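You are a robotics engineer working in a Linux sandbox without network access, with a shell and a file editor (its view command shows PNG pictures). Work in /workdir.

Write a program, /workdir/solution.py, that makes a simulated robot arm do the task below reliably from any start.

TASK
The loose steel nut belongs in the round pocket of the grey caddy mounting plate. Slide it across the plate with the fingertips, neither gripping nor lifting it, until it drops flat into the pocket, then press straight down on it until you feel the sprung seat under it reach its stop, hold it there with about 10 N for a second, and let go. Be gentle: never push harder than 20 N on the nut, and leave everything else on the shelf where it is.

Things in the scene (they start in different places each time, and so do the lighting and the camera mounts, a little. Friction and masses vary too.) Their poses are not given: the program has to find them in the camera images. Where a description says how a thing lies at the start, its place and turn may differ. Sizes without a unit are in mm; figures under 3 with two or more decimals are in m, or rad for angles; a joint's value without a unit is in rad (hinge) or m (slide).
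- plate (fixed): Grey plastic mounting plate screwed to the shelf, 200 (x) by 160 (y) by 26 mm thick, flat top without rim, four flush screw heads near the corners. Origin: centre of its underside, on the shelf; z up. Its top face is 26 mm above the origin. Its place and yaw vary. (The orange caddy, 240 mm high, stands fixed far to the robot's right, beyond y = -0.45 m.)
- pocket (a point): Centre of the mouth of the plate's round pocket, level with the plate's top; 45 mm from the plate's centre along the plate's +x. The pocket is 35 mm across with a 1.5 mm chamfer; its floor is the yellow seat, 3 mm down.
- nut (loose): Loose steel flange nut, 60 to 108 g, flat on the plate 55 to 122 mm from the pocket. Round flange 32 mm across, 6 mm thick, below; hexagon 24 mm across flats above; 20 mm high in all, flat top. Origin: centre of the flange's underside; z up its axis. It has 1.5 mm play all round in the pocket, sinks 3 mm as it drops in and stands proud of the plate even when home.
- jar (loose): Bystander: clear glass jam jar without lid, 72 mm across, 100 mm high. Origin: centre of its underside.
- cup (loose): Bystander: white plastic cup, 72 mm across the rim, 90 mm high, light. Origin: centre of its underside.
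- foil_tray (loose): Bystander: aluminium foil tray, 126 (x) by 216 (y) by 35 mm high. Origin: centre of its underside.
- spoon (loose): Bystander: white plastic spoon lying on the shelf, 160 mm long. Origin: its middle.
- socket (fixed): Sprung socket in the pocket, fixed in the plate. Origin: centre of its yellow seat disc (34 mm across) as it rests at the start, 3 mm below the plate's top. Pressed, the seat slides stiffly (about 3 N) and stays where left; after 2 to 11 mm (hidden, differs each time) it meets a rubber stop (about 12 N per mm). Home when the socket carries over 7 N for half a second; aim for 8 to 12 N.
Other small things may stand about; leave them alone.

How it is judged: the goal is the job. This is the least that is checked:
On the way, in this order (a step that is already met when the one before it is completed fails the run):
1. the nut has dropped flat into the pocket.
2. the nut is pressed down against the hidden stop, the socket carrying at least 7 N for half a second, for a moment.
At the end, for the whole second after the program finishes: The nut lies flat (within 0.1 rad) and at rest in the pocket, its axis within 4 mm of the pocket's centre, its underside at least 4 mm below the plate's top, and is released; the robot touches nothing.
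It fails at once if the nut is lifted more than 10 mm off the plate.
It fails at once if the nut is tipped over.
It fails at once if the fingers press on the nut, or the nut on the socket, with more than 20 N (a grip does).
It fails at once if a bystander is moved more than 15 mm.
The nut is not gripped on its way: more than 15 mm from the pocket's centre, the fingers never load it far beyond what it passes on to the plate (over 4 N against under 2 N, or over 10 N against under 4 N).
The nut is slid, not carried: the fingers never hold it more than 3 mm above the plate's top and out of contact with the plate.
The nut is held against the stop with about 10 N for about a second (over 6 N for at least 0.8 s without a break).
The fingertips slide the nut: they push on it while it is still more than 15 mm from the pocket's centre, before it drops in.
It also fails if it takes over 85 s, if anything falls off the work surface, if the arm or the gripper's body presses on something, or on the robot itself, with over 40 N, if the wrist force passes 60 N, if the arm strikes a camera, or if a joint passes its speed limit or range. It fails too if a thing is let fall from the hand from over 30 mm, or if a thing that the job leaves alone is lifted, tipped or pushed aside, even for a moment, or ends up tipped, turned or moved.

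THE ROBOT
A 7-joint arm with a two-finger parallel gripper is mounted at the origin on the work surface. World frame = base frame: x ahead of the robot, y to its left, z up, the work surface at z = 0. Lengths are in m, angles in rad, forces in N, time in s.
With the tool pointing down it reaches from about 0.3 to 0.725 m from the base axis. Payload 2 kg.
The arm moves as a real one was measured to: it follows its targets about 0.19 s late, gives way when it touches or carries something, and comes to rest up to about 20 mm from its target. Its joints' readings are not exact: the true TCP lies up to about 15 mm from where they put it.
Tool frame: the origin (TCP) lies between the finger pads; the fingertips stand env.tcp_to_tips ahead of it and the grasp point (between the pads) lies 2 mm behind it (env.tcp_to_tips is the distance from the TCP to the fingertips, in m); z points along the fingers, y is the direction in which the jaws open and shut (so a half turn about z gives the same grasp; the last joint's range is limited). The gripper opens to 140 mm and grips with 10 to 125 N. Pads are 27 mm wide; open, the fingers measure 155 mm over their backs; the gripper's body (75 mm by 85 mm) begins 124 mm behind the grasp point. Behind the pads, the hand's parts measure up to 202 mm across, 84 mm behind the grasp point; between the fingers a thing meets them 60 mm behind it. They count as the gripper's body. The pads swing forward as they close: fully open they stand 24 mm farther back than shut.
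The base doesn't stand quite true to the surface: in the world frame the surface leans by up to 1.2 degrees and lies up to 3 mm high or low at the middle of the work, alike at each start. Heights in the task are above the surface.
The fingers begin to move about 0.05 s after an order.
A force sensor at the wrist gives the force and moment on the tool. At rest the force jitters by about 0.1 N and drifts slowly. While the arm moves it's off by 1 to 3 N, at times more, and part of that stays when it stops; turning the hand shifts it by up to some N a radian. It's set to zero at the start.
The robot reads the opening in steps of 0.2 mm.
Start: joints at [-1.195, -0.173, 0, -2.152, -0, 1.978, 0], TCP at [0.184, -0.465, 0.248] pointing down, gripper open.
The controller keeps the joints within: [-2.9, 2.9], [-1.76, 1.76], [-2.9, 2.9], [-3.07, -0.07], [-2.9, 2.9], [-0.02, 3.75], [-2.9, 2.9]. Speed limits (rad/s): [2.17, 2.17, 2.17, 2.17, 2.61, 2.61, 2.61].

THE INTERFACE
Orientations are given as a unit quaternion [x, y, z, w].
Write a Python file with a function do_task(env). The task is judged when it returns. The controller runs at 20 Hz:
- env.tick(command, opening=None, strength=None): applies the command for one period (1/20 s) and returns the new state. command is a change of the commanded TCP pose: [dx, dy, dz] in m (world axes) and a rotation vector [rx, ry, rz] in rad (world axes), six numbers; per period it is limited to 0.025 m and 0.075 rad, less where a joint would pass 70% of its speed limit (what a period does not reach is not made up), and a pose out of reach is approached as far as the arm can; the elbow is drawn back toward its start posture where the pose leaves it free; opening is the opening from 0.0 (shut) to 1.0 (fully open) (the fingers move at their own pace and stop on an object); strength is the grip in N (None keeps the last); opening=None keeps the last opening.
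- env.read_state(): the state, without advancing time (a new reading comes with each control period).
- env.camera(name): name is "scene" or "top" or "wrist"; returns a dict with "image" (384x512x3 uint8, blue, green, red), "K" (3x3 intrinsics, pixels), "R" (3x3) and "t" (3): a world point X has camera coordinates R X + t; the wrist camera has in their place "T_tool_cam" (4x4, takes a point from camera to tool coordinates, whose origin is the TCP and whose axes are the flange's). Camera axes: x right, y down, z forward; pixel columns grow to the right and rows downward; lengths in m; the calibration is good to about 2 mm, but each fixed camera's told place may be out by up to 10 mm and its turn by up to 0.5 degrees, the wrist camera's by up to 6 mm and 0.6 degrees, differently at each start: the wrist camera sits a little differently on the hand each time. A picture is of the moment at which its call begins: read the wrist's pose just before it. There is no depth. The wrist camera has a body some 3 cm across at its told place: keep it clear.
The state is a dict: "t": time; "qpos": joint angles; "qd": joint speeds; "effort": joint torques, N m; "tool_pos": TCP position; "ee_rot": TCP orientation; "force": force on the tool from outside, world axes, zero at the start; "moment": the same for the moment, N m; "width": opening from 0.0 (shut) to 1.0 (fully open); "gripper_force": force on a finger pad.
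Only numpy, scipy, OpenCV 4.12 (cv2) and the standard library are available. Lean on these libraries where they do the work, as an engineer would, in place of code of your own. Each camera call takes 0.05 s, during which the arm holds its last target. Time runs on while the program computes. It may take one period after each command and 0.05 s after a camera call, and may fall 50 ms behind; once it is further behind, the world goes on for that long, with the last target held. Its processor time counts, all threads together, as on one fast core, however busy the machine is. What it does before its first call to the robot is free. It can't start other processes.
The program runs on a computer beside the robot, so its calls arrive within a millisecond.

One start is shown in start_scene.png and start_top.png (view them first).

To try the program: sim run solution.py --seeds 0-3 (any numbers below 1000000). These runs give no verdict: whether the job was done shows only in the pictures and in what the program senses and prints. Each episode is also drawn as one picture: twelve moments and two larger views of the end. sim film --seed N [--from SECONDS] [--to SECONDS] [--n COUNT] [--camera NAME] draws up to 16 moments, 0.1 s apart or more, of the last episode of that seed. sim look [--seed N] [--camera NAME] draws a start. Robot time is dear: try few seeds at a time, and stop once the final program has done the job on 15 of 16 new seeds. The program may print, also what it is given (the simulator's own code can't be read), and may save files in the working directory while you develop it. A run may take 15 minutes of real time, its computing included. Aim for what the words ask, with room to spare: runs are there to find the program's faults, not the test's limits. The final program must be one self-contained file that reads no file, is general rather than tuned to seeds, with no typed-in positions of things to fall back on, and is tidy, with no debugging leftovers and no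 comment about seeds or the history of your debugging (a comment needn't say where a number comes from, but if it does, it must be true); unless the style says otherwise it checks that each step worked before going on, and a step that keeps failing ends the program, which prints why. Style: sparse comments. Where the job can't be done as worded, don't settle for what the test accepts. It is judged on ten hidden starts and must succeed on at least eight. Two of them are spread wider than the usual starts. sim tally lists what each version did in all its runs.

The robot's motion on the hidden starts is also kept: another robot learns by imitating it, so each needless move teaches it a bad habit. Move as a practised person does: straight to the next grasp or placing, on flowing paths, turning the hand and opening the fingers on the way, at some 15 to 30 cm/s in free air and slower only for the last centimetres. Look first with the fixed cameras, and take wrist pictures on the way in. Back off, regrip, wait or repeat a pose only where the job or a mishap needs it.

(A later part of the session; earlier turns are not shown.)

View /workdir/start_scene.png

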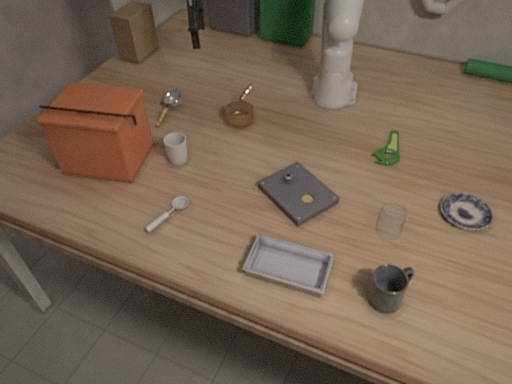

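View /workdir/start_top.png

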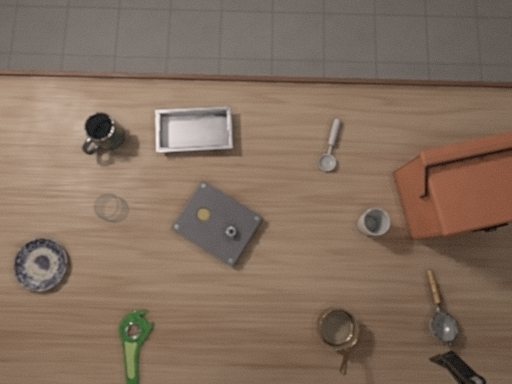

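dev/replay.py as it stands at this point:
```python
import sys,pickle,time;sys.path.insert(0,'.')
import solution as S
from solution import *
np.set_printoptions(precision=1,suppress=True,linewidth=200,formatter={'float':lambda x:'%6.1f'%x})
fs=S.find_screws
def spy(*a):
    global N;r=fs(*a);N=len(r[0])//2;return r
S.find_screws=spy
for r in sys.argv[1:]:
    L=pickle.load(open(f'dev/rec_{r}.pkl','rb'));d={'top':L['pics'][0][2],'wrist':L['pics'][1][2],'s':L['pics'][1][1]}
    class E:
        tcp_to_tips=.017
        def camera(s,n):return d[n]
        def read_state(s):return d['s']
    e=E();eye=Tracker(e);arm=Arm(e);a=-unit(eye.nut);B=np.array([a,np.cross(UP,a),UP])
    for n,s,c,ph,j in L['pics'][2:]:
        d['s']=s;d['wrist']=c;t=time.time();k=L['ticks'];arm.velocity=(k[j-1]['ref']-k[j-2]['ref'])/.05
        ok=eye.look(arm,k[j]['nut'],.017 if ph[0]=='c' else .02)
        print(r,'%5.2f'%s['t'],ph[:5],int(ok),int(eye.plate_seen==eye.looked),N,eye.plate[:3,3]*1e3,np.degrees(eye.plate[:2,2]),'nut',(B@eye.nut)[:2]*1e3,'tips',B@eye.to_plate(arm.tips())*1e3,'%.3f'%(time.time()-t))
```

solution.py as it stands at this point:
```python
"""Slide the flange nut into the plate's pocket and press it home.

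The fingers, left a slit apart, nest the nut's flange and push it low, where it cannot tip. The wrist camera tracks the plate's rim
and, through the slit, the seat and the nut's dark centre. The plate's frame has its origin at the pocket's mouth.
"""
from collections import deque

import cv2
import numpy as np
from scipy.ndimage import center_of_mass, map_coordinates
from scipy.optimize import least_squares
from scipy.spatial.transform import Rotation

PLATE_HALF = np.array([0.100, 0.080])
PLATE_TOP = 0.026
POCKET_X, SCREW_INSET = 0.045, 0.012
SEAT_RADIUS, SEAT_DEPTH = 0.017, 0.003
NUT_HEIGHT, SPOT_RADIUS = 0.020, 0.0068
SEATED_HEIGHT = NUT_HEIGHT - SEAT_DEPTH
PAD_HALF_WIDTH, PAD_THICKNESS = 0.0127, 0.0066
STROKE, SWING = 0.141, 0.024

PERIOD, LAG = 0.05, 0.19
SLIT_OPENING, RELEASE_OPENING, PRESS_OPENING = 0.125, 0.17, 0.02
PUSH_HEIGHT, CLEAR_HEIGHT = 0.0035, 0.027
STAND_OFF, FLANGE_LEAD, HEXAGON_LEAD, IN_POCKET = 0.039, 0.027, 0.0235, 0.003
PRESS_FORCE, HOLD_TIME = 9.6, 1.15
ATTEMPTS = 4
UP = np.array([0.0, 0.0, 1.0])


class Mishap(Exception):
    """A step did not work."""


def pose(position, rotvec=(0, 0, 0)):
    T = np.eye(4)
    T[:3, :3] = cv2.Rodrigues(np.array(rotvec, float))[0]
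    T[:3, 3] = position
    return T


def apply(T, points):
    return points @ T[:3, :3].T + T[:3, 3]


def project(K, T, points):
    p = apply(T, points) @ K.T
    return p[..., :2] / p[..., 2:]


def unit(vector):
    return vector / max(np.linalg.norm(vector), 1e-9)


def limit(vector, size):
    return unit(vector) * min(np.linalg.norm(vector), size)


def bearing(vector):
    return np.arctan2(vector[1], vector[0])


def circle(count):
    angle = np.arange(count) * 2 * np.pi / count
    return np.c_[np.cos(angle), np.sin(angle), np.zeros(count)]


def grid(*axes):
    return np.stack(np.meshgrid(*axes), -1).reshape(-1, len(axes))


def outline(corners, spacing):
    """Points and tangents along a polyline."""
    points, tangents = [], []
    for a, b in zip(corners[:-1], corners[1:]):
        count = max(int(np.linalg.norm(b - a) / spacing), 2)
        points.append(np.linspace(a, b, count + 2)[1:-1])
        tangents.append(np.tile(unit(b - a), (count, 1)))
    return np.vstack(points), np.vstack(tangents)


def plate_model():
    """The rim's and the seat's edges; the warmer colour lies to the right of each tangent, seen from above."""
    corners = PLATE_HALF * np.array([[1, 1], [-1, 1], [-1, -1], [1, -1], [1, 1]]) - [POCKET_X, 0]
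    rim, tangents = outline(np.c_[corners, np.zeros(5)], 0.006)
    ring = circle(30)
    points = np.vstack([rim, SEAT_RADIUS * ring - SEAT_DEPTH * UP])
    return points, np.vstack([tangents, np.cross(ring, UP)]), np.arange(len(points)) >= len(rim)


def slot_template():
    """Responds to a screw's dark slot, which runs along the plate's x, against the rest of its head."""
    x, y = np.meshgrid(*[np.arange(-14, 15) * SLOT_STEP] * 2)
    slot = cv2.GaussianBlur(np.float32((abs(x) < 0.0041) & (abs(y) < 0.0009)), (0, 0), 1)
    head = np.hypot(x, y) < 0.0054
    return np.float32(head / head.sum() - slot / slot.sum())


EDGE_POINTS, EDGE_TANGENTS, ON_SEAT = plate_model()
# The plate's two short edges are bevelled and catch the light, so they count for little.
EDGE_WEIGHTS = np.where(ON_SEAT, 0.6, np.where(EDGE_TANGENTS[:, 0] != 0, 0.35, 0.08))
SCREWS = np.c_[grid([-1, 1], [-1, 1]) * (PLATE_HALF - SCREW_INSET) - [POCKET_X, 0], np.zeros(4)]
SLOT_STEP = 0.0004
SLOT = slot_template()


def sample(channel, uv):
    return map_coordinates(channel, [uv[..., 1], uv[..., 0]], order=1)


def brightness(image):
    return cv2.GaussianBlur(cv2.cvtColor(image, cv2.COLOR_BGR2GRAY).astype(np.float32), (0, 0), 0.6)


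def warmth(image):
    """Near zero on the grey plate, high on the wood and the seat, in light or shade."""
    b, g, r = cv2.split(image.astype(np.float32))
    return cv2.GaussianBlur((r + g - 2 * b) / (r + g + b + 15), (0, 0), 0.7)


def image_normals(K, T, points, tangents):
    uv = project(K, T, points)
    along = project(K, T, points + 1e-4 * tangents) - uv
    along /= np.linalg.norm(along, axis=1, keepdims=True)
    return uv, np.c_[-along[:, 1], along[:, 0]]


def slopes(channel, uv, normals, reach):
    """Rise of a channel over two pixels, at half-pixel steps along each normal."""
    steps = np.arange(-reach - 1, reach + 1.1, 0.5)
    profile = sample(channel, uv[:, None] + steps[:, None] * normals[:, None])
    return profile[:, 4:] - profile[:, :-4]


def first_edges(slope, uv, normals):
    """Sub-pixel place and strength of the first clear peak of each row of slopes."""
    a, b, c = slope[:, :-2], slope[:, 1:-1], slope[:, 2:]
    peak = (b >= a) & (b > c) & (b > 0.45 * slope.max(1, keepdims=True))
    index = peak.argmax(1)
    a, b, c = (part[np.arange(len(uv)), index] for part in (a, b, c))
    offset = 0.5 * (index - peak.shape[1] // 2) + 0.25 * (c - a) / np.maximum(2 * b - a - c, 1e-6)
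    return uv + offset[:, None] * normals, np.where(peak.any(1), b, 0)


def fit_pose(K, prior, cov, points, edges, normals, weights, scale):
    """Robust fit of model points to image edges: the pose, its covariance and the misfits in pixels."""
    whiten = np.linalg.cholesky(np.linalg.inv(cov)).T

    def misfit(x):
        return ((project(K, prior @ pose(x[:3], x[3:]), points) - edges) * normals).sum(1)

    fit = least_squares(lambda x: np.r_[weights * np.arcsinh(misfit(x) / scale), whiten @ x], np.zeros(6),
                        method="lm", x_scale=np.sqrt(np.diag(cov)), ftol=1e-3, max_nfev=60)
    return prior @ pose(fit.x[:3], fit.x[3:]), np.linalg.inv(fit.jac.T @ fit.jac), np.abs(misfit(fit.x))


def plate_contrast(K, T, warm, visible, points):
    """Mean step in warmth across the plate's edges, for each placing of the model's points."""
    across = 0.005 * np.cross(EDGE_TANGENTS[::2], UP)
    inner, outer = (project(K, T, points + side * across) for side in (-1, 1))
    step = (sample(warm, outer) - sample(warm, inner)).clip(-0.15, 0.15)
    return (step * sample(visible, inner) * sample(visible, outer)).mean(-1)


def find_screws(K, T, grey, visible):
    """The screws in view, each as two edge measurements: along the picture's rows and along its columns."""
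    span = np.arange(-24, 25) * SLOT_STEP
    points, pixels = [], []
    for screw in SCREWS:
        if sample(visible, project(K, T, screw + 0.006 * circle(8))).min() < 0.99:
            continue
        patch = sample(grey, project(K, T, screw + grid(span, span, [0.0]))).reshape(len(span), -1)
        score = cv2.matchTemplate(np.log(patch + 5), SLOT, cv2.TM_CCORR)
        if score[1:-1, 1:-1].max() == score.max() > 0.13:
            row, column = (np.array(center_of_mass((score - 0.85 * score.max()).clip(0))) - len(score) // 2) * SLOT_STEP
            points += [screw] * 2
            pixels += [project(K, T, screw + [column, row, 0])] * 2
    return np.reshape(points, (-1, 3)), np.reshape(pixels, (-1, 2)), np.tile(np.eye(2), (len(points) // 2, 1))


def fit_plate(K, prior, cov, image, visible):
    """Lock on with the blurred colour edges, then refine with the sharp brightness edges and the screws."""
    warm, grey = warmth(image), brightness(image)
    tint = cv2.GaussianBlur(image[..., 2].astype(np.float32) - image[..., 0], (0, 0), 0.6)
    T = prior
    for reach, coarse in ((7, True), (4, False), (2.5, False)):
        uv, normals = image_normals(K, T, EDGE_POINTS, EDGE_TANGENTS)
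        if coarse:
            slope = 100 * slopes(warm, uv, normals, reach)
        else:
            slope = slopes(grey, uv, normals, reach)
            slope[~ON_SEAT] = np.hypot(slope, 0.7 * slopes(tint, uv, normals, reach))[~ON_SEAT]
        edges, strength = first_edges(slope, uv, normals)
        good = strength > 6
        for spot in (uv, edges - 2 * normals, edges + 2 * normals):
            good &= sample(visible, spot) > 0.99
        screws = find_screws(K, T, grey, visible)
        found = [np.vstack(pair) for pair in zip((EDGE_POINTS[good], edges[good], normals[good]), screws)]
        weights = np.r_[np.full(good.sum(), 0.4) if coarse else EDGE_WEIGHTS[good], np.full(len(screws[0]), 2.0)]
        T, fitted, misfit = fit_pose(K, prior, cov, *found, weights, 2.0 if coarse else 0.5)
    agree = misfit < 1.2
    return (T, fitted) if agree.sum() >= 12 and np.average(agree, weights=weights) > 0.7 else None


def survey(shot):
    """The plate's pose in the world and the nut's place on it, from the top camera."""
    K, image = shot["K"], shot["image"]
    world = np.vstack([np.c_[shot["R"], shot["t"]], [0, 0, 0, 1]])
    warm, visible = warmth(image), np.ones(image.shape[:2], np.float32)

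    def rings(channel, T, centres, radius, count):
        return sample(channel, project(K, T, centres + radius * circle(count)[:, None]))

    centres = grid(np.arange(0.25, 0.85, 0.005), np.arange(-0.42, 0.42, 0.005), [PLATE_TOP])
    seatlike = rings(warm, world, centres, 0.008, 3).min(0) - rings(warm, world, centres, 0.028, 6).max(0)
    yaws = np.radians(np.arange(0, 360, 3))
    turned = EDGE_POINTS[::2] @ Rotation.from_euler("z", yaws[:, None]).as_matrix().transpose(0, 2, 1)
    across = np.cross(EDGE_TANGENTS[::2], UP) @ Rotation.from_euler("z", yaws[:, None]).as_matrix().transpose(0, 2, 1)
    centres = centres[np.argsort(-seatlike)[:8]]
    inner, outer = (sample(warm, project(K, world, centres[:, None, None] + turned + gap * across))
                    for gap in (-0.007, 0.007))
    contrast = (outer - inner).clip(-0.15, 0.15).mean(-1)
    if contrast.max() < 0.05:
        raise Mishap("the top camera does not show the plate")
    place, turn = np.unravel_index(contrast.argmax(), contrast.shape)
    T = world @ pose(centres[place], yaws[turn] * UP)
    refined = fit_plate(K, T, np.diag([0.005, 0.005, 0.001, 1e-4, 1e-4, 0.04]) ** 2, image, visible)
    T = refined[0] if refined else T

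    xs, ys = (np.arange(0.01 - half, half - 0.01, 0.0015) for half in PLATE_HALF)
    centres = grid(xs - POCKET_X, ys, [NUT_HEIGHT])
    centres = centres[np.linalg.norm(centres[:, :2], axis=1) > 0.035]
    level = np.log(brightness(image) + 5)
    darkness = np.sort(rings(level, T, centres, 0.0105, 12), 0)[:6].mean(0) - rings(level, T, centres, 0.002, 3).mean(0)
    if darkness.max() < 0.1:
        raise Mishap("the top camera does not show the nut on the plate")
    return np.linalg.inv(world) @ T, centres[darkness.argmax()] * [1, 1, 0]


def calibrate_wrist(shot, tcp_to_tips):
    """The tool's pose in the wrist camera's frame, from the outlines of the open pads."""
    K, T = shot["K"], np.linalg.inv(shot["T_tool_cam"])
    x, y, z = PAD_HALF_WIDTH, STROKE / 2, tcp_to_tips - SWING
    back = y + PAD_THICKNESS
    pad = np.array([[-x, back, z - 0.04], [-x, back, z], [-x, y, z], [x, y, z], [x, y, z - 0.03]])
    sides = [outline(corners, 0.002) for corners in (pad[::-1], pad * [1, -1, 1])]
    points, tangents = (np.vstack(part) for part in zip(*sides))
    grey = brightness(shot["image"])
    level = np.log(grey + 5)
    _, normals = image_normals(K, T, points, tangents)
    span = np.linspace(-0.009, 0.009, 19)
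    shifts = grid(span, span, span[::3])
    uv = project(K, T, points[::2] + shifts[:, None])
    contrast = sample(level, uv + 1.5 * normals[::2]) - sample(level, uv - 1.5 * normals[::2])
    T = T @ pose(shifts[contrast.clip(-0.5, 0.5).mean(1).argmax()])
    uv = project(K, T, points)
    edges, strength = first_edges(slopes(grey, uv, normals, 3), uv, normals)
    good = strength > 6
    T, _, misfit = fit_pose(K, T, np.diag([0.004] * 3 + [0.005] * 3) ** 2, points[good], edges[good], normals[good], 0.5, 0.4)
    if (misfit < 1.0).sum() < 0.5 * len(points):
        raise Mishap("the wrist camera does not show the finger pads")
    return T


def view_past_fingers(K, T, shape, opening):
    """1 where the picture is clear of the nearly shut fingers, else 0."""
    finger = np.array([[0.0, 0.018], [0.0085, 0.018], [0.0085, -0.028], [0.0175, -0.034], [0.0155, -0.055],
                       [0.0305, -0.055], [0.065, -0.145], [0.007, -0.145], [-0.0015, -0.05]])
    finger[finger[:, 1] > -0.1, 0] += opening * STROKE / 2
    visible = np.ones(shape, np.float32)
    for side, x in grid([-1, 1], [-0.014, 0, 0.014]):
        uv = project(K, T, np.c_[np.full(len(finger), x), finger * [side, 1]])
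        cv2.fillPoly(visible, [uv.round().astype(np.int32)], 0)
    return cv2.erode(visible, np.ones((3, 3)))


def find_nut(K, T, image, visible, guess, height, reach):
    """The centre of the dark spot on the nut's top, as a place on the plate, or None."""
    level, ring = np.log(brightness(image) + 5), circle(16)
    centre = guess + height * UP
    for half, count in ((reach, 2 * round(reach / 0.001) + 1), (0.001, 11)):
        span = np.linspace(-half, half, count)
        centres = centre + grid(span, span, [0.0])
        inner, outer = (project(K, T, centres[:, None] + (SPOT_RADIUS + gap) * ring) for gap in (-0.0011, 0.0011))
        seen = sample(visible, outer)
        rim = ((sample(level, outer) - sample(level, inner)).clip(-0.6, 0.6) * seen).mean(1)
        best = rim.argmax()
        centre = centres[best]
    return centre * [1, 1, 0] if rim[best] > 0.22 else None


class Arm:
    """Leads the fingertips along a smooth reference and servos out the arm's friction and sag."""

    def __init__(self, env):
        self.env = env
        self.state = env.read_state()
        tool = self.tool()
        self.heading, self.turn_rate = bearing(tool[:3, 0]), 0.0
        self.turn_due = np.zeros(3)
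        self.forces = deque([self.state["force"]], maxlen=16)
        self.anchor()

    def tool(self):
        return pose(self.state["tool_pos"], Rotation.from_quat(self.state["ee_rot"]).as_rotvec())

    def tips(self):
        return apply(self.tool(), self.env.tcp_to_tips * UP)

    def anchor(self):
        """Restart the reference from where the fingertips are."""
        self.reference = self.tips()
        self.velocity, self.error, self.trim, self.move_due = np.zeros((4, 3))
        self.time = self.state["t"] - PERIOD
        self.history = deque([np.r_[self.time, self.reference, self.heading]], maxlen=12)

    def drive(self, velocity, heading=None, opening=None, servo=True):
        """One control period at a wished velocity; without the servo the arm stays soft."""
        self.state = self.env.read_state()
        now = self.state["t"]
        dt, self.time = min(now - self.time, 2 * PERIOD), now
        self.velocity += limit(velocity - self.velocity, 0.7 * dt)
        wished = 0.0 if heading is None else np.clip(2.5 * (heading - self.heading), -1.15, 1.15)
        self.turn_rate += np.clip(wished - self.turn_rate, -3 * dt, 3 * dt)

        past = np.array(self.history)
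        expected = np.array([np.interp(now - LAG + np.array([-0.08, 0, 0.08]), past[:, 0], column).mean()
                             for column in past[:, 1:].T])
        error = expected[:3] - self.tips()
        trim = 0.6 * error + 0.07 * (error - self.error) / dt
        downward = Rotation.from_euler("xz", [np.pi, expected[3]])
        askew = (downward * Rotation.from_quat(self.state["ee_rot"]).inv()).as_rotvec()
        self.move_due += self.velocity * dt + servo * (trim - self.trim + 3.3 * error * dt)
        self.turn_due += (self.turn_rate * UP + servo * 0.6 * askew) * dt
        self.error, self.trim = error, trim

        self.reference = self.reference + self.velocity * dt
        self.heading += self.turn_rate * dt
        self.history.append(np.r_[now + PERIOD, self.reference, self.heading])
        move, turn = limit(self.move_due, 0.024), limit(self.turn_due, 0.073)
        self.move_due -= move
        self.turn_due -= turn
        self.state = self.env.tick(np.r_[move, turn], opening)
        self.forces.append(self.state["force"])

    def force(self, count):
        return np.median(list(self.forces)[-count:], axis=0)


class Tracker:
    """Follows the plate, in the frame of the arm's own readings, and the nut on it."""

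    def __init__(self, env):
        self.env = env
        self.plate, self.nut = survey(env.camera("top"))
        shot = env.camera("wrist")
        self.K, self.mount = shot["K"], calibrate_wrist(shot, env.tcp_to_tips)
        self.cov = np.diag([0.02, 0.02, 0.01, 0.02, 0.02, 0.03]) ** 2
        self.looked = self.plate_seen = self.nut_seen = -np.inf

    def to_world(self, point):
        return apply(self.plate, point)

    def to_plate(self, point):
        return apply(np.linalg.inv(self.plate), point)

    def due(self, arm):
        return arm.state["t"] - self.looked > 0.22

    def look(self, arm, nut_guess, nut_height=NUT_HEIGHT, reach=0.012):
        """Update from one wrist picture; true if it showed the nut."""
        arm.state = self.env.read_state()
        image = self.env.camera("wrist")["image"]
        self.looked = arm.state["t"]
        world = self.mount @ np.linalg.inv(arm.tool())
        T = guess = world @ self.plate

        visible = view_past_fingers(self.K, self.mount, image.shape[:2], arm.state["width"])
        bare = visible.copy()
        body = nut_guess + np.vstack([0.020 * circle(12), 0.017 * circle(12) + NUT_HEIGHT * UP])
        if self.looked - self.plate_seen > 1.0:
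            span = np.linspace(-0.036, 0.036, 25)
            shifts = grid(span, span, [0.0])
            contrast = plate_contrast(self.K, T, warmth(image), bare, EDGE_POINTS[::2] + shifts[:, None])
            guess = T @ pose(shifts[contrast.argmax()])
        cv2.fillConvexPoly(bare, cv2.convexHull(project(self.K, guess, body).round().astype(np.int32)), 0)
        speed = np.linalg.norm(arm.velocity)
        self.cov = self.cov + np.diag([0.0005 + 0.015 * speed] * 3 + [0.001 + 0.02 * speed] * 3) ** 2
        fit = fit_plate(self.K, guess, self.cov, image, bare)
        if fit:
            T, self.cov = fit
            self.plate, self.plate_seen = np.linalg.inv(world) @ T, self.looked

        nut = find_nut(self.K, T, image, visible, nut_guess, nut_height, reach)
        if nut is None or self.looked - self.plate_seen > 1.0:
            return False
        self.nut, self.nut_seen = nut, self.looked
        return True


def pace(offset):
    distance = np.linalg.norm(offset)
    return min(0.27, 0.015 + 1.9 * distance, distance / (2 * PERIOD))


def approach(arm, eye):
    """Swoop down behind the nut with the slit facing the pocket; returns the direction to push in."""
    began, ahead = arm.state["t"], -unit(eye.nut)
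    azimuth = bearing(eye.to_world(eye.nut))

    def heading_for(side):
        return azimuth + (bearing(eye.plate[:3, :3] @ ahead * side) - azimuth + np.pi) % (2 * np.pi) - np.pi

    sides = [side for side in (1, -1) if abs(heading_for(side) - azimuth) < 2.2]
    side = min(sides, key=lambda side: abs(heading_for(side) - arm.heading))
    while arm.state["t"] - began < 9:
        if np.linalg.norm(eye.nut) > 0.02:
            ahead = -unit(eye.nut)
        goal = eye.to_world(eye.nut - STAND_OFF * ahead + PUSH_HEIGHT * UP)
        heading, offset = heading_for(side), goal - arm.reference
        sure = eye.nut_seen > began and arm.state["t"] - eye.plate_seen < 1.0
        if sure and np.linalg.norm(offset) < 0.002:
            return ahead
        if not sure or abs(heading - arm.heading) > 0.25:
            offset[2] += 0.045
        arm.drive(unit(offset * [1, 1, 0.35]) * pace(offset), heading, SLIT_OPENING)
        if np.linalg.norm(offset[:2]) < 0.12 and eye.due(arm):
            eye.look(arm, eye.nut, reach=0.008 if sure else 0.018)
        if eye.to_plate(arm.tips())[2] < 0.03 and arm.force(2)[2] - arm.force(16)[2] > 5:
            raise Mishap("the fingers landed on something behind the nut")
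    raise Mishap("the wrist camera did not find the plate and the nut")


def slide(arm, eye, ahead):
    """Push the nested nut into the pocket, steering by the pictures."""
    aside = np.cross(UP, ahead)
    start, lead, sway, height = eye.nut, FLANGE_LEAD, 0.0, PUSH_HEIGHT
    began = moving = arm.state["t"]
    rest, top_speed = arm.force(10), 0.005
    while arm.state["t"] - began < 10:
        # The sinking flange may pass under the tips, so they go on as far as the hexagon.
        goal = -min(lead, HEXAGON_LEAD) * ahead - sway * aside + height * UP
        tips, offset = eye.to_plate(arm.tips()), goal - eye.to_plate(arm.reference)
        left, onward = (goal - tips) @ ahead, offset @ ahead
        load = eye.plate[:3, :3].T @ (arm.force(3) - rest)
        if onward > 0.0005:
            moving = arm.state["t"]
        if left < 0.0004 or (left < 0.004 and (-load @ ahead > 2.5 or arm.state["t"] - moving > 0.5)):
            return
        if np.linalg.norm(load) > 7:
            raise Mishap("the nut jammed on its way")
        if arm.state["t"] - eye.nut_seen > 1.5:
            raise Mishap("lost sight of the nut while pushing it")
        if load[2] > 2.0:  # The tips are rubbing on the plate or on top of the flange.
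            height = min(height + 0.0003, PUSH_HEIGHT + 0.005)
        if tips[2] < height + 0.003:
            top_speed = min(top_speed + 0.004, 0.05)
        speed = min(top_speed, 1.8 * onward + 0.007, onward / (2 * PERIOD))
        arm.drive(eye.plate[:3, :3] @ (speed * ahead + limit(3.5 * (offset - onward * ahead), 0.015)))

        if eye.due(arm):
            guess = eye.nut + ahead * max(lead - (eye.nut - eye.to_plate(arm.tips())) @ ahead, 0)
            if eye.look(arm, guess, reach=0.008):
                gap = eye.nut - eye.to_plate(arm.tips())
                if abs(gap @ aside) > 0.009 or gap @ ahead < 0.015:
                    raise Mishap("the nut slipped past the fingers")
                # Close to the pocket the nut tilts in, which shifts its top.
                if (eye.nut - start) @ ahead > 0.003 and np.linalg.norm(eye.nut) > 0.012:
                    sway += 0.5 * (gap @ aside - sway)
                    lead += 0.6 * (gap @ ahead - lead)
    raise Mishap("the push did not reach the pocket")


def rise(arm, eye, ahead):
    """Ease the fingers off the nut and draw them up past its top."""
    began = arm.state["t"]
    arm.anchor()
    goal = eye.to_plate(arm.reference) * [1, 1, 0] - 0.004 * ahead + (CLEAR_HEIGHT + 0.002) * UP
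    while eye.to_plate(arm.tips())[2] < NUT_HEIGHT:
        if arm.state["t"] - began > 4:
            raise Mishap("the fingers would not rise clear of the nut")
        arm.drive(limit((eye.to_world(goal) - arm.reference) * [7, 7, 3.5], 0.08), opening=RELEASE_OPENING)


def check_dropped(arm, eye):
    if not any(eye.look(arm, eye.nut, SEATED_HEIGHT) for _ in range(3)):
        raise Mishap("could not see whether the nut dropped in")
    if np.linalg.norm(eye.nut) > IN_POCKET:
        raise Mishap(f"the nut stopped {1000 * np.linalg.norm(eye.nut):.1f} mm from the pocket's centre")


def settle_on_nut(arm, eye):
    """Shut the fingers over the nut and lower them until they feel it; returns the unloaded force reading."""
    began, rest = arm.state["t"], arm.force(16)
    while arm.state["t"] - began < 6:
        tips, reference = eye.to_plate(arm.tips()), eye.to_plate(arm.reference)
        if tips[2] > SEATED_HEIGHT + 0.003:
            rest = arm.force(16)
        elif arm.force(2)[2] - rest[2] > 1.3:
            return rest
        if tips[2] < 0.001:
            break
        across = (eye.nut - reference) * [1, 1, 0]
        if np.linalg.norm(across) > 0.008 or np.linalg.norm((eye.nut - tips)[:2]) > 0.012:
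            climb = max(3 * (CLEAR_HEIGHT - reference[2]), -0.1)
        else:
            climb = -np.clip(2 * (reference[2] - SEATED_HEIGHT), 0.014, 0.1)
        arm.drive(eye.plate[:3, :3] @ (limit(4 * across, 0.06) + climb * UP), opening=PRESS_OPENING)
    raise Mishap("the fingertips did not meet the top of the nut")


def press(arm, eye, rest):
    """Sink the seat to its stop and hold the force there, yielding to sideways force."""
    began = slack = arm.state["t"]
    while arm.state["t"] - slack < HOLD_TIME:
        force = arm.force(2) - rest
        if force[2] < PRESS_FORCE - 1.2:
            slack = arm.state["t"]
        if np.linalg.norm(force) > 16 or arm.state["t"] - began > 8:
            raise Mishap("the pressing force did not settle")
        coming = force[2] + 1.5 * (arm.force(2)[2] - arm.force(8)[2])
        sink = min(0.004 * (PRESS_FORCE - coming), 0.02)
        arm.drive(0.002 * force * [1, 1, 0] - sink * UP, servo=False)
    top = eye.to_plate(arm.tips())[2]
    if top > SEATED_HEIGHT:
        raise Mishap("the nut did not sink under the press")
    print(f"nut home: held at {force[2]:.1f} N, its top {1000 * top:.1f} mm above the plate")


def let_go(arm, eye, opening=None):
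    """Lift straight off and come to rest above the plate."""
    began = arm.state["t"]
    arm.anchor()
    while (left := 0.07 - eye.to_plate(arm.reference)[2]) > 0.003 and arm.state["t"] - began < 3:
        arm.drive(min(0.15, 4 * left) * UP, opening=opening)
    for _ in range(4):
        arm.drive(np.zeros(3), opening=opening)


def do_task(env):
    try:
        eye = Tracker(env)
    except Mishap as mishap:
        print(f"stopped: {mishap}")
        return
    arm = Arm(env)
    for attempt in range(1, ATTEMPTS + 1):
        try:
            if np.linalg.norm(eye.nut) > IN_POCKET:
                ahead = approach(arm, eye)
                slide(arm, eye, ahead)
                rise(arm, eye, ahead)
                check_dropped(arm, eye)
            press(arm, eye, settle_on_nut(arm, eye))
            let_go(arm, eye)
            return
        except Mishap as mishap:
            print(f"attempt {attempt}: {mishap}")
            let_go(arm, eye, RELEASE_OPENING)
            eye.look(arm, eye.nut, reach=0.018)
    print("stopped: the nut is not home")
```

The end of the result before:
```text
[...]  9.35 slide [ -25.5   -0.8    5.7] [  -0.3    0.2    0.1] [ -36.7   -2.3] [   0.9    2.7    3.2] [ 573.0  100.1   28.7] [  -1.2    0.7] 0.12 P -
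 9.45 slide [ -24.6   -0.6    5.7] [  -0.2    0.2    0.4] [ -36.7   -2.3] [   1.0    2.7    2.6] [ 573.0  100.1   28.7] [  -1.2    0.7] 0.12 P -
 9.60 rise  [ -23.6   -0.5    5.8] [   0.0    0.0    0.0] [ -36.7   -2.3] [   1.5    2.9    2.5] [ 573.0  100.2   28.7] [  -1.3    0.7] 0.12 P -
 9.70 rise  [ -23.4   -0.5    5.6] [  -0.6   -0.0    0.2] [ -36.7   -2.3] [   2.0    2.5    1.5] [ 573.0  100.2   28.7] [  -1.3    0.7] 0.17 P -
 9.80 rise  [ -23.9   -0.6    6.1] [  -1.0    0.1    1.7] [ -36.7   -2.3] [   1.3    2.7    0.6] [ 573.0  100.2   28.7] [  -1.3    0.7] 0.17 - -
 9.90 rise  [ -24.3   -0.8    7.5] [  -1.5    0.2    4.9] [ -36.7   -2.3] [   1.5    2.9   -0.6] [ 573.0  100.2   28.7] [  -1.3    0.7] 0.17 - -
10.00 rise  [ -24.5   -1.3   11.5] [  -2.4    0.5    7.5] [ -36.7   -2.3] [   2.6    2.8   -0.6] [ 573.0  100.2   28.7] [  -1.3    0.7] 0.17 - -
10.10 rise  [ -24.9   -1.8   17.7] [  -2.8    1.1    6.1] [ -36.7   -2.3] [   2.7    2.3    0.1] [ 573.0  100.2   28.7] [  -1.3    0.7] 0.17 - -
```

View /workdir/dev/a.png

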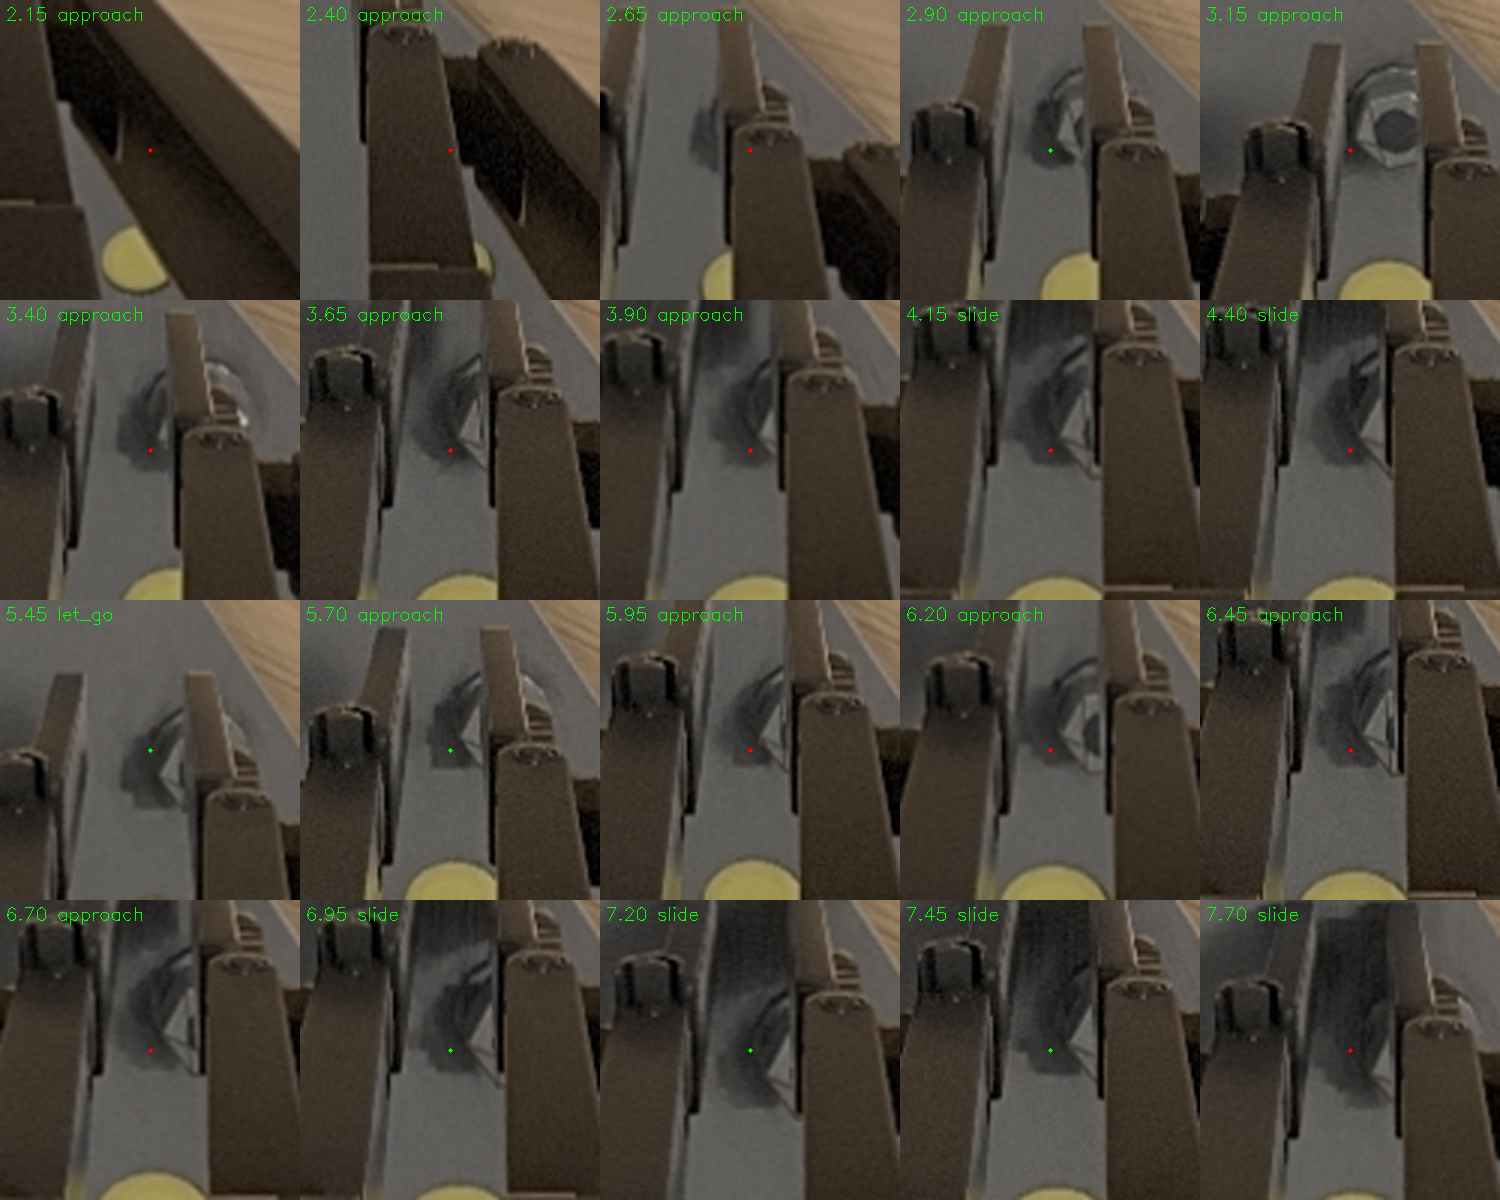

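```bash
cd /workdir; cat > dev/det.py <<'E'
import sys,pickle;sys.path.insert(0,'.')
from solution import *
np.set_printoptions(precision=2,suppress=True,linewidth=200)
def scores(K,T,im,vis,cs):
    level=np.log(brightness(im)+5);ring=circle(16);out=[]
    pr=lambda r:project(K,T,cs[:,None]+r*ring)
    i,o=pr(SPOT_RADIUS-.0011),pr(SPOT_RADIUS+.0011);seen=sample(vis,o);li=sample(level,i);c=sample(level,o)-li;n=np.maximum(seen.sum(1),12)
    out.append((c.clip(-.6,.6)*seen).mean(1))
    out.append((c.clip(-.25,.25)*seen).sum(1)/n*4)
    core=sample(level,project(K,T,cs[:,None]+.0025*circle(4))).mean(1,keepdims=True)
    c2=sample(level,o)-np.maximum(li,core)-np.abs(li-core)*.5
    out.append((c2.clip(-.25,.25)*seen).sum(1)/n*4)
    out.append((c2.clip(-.18,.18)*seen).sum(1)/n/.18)
    return np.array(out),seen.sum(1)
for r in sys.argv[1:]:
    L=pickle.load(open(f'dev/rec_{r}.pkl','rb'));w=L['pics'][1][2];K=w['K'];C=calibrate_wrist(w,.017);A=[];B=[]
    for n,s,c,ph,j in L['pics'][2:45]:
        k=L['ticks'][j];T=C@np.linalg.inv(pose(s['tool_pos'],Rotation.from_quat(s['ee_rot']).as_rotvec()))@k['P'];vis=view_past_fingers(K,C,(384,512),s['width'])
        g=np.arange(-.03,.0301,.001);nut=k['nut']
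        if r=='9':
            if s['t']>7.5:break
            nut=L['ticks'][0]['nut']
        cs=nut+grid(g,g,[.017 if ph[0]=='c' else .02]);sc,sn=scores(K,T,c['image'],vis,cs);d=np.linalg.norm((cs-nut)[:,:2],axis=1)
        B.append(sc[:,d>.006].max(1))
        if sn[d.argmin()]>=11:A.append(sc[:,d<.004].max(1))
    A=np.array(A).reshape(-1,4);print(r,len(A),'true min',np.sort(A,0)[0] if len(A) else '','p20',np.percentile(A,20,axis=0) if len(A) else '','med',np.median(A,0),'false max',np.max(B,0))
E
python3 dev/det.py 3 4 5 6 7 8 9
```

```text
3 21 true min [0.43 0.99 0.87 0.9 ] p20 [0.45 0.99 0.9  0.95] med [0.46 1.   0.94 0.97] false max [0.23 0.76 0.53 0.56]
4 19 true min [0.58 1.   1.   1.  ] p20 [0.59 1.   1.   1.  ] med [0.59 1.   1.   1.  ] false max [0.26 0.79 0.48 0.53]
5 19 true min [0.44 1.   0.99 1.  ] p20 [0.48 1.   1.   1.  ] med [0.51 1.   1.   1.  ] false max [0.43 0.96 0.85 0.88]
6 15 true min [0.45 1.   1.   1.  ] p20 [0.51 1.   1.   1.  ] med [0.56 1.   1.   1.  ] false max [0.15 0.59 0.44 0.48]
7 16 true min [0.45 1.   1.   1.  ] p20 [0.48 1.   1.   1.  ] med [0.5 1.  1.  1. ] false max [0.25 0.89 0.69 0.77]
8 17 true min [0.48 1.   1.   1.  ] p20 [0.5 1.  1.  1. ] med [0.51 1.   1.   1.  ] false max [0.28 0.87 0.67 0.67]
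9 1 true min [0.41 1.   1.   1.  ] p20 [0.41 1.   1.   1.  ] med [0.41 1.   1.   1.  ] false max [0.28 0.88 0.63 0.7 ]
```

```bash
cd /workdir; cat > dev/p5.py <<'E'
exec(open('dev/ed.py').read())
between("def find_nut","class Arm",'''def find_nut(K, T, image, visible, guess, height, reach):
    """The centre of the dark spot on the nut's top, as a place on the plate, or None."""
    level, ring = np.log(brightness(image) + 5), circle(16)
    centre = guess + height * UP
    for half, step in ((reach, 0.001), (0.001, 0.0002)):
        span = np.arange(-half, half + step / 2, step)
        centres = centre + grid(span, span, [0.0])
        inner, outer, middle = (project(K, T, centres[:, None] + offsets) for offsets in (
            (SPOT_RADIUS - 0.0011) * ring, (SPOT_RADIUS + 0.0011) * ring, 0.0025 * ring[::4]))
        seen, inside, core = sample(visible, outer), sample(level, inner), sample(level, middle).mean(1, keepdims=True)
        # Unlike a shadow, the spot is evenly dark and has a sharp rim all round.
        rim = sample(level, outer) - np.maximum(inside, core) - 0.5 * np.abs(inside - core)
        count = np.maximum(seen.sum(1), 12)
        likeness = (rim.clip(-0.25, 0.25) * seen).sum(1) / count / 0.25
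        best = np.argmax(likeness + (rim.clip(-0.7, 0.7) * seen).sum(1) / count)
        centre = centres[best]
    return centre * [1, 1, 0] if likeness[best] > 0.75 else None


''')
rep("= 0.0035, 0.027","= 0.0027, 0.027")
rep("height = min(height + 0.0003, PUSH_HEIGHT + 0.005)","height = min(max(height, tips[2]) + 0.0003, PUSH_HEIGHT + 0.005)")
rep("sure = eye.nut_seen > began and arm.state[\"t\"] - eye.plate_seen < 1.0","sure = arm.state[\"t\"] - eye.nut_seen < 1.1")
rep("""        if not sure or abs(heading - arm.heading) > 0.25:
            offset[2] += 0.045
""","""        if not sure or abs(heading - arm.heading) > 0.25:
            offset[2] += 0.045
        if sure or np.linalg.norm(offset) > 0.005:
            closing = arm.state["t"]
        elif arm.state["t"] - closing > 1.0:
            break
""")
rep("began, ahead = arm.state[\"t\"], -unit(eye.nut)\n    azimuth","began = closing = arm.state[\"t\"]\n    ahead, azimuth")
rep("ahead, azimuth = bearing(eye.to_world(eye.nut))","ahead, azimuth = -unit(eye.nut), bearing(eye.to_world(eye.nut))")
rep("the wrist camera did not find the plate and the nut","the wrist camera did not find the nut on the way in")
rep("def do_task(env):",'''def search(arm, eye):
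    """Look for the nut again; if the fingers hide it, draw them out of the camera's way."""
    began = arm.state["t"]
    goal = eye.to_world(eye.nut + 0.07 * UP) + 0.045 * arm.tool()[:3, 0]
    while not (eye.due(arm) and eye.look(arm, eye.nut, reach=0.04)) and arm.state["t"] - began < 2.5:
        offset = goal - arm.reference
        arm.drive(unit(offset) * pace(offset))


def do_task(env):''')
rep("            eye.look(arm, eye.nut, reach=0.018)\n","            if attempt < ATTEMPTS:\n                search(arm, eye)\n")
open('solution.py','w').write(s)
E
python3 dev/p5.py; python3 dev/replay.py 9 | head -12;  python3 dev/replay.py 5 | head -5; cat solution.py dev/wrap.py > dev/run.py; sim run dev/run.py --seeds 1 | grep -v drawn; sim run dev/run.py --seeds 3-5 | grep -v drawn;  python3 dev/summ.py 10 11 12 13
```

View /workdir/dev/a.png

```text
9  2.15 appro 0 1 0 [ 581.1   91.8   25.9] [  -0.0   -0.1] nut [ -72.5   -0.0] tips [-236.2  -88.2  145.3] 0.022
9  2.40 appro 0 0 0 [ 581.1   91.8   25.9] [  -0.0   -0.1] nut [ -72.5   -0.0] tips [-195.0  -45.7  128.9] 0.012
9  2.65 appro 0 1 0 [ 575.1   95.9   33.4] [  -0.5    0.0] nut [ -72.5   -0.0] tips [-140.4  -21.3  105.0] 0.016
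9  2.90 appro 0 1 1 [ 574.0   96.4   31.8] [  -1.3    0.2] nut [ -72.5   -0.0] tips [-117.0  -16.3   84.1] 0.017
9  3.15 appro 0 1 1 [ 574.1   97.2   29.9] [  -1.5    0.7] nut [ -72.5   -0.0] tips [-105.7   -7.3   72.9] 0.016
9  3.40 appro 0 1 1 [ 574.4   97.5   29.4] [  -1.5    0.7] nut [ -72.5   -0.0] tips [-103.5  -23.7   47.3] 0.016
9  3.65 appro 0 1 2 [ 573.9   97.5   29.7] [  -1.3    0.8] nut [ -72.5   -0.0] tips [-103.6  -21.0   22.7] 0.015
9  3.90 appro 0 1 2 [ 573.8   97.6   29.7] [  -1.1    0.8] nut [ -72.5   -0.0] tips [-103.0  -24.5   14.0] 0.015
9  4.15 slide 0 1 2 [ 573.5   97.6   29.9] [  -1.0    0.7] nut [ -72.5   -0.0] tips [-105.5  -21.6    4.7] 0.014
9  4.40 slide 0 1 2 [ 573.6   97.7   29.9] [  -1.0    0.7] nut [ -72.5   -0.0] tips [-104.7  -23.7    4.0] 0.015
9  5.45 let_g 0 1 2 [ 574.5   97.7   30.2] [  -1.0    0.8] nut [ -72.5   -0.0] tips [-103.6  -26.5   65.8] 0.024
9  5.70 appro 0 1 2 [ 574.5   97.5   30.3] [  -1.0    0.8] nut [ -72.5   -0.0] tips [-106.0  -24.5   65.4] 0.014
5  2.55 appro 1 1 4 [ 468.4  110.4   28.2] [  -1.7    0.6] nut [ -60.1    0.6] tips [  12.0 -109.7  139.1] 0.035
5  2.80 appro 1 1 3 [ 467.0  112.3   28.3] [  -1.9    0.5] nut [ -60.1    0.8] tips [ -33.4  -65.4  122.0] 0.021
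5  3.05 appro 1 1 3 [ 465.8  113.9   28.1] [  -1.9    0.5] nut [ -60.4    1.1] tips [ -68.3  -24.6   91.5] 0.021
5  3.30 appro 1 1 2 [ 464.9  115.0   27.4] [  -1.8    0.4] nut [ -59.8    0.3] tips [ -88.6   -1.1   59.9] 0.020
5  3.55 appro 1 1 2 [ 464.1  115.1   27.1] [  -1.8    0.4] nut [ -59.9    0.9] tips [-100.5    4.9   34.3] 0.020
seed 1: ran (14.7 s)
  peaks (forces smoothed over 0.04 s; joint_speed as a share of its limit): {'wrist_N': 10.45, 'joint_speed': 0.3}
  printed:
    nut home: held at 10.3 N, its top 9.4 mm above the plate
    [('approach', 0.1), ('slide', 4.2), ('rise', 7.4), ('check_dropped', 8.0), ('settle_on_nut', 8.0), ('press', 9.5), ('let_go', 12.3)]
    rec 10
1 run
seed 3: ran (13.9 s)
  peaks (forces smoothed over 0.04 s; joint_speed as a share of its limit): {'wrist_N': 10.64, 'joint_speed': 0.33}
  printed:
    nut home: held at 10.4 N, its top 6.6 mm above the plate
    [('approach', 0.1), ('slide', 3.8), ('rise', 6.6), ('check_dropped', 7.2), ('settle_on_nut', 7.2), ('press', 8.8), ('let_go', 11.6)]
    rec 11
seed 4: ran (14.1 s)
  peaks (forces smoothed over 0.04 s; joint_speed as a share of its limit): {'wrist_N': 10.15, 'joint_speed': 0.23}
  printed:
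    nut home: held at 9.8 N, its top 7.3 mm above the plate
    [('approach', 0.1), ('slide', 3.7), ('rise', 6.7), ('check_dropped', 7.3), ('settle_on_nut', 7.3), ('press', 8.8), ('let_go', 11.8)]
    rec 12
seed 5: ran (14.25 s)
  peaks (forces smoothed over 0.04 s; joint_speed as a share of its limit): {'wrist_N': 9.9, 'joint_speed': 0.28}
  printed:
    nut home: held at 9.8 N, its top 5.8 mm above the plate
    [('approach', 0.1), ('slide', 3.4), ('rise', 6.8), ('check_dropped', 7.3), ('settle_on_nut', 7.3), ('press', 8.8), ('let_go', 11.9)]
    rec 13
3 run
10 d 75 z[2.0 3.4] Fxy 2.0 Fz 0.6 lat@12 -1.0 blind 0.25/0.25 nut( 1.2 -0.3) touch z 16.6 off 0.7 end z 9.4 Fmax 10.2 Fside 1.5 t>7N 1.70 t8-12 1.35 T 13.4
11 d 72 z[2.1 3.4] Fxy 1.6 Fz 0.8 lat@12 -0.8 blind 0.25/0.25 nut( 1.1 -0.1) touch z 16.1 off 0.7 end z 6.6 Fmax 10.8 Fside 1.7 t>7N 1.65 t8-12 1.40 T 12.6
12 d 64 z[2.2 3.6] Fxy 1.3 Fz 1.3 lat@12 -0.5 blind 0.25/0.25 nut( 1.1 -0.2) touch z 16.8 off 0.5 end z 7.3 Fmax 10.0 Fside 1.3 t>7N 1.65 t8-12 1.35 T 12.8
13 d 83 z[2.1 3.3] Fxy 1.4 Fz 1.7 lat@12  0.0 blind 0.25/0.25 nut( 1.2  0.1) touch z 16.4 off 0.8 end z 5.8 Fmax 9.8 Fside 1.5 t>7N 1.70 t8-12 1.25 T 12.9
Traceback (most recent call last):
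  File "/workdir/dev/replay.py", line 18, in <module>
    ok=eye.look(arm,k[j]['nut'],.017 if ph[0]=='c' else .02)
                    ~^^^
IndexError: list index out of range
Exception ignored on flushing sys.stdout:
BrokenPipeError: [Errno 32] Broken pipe
```

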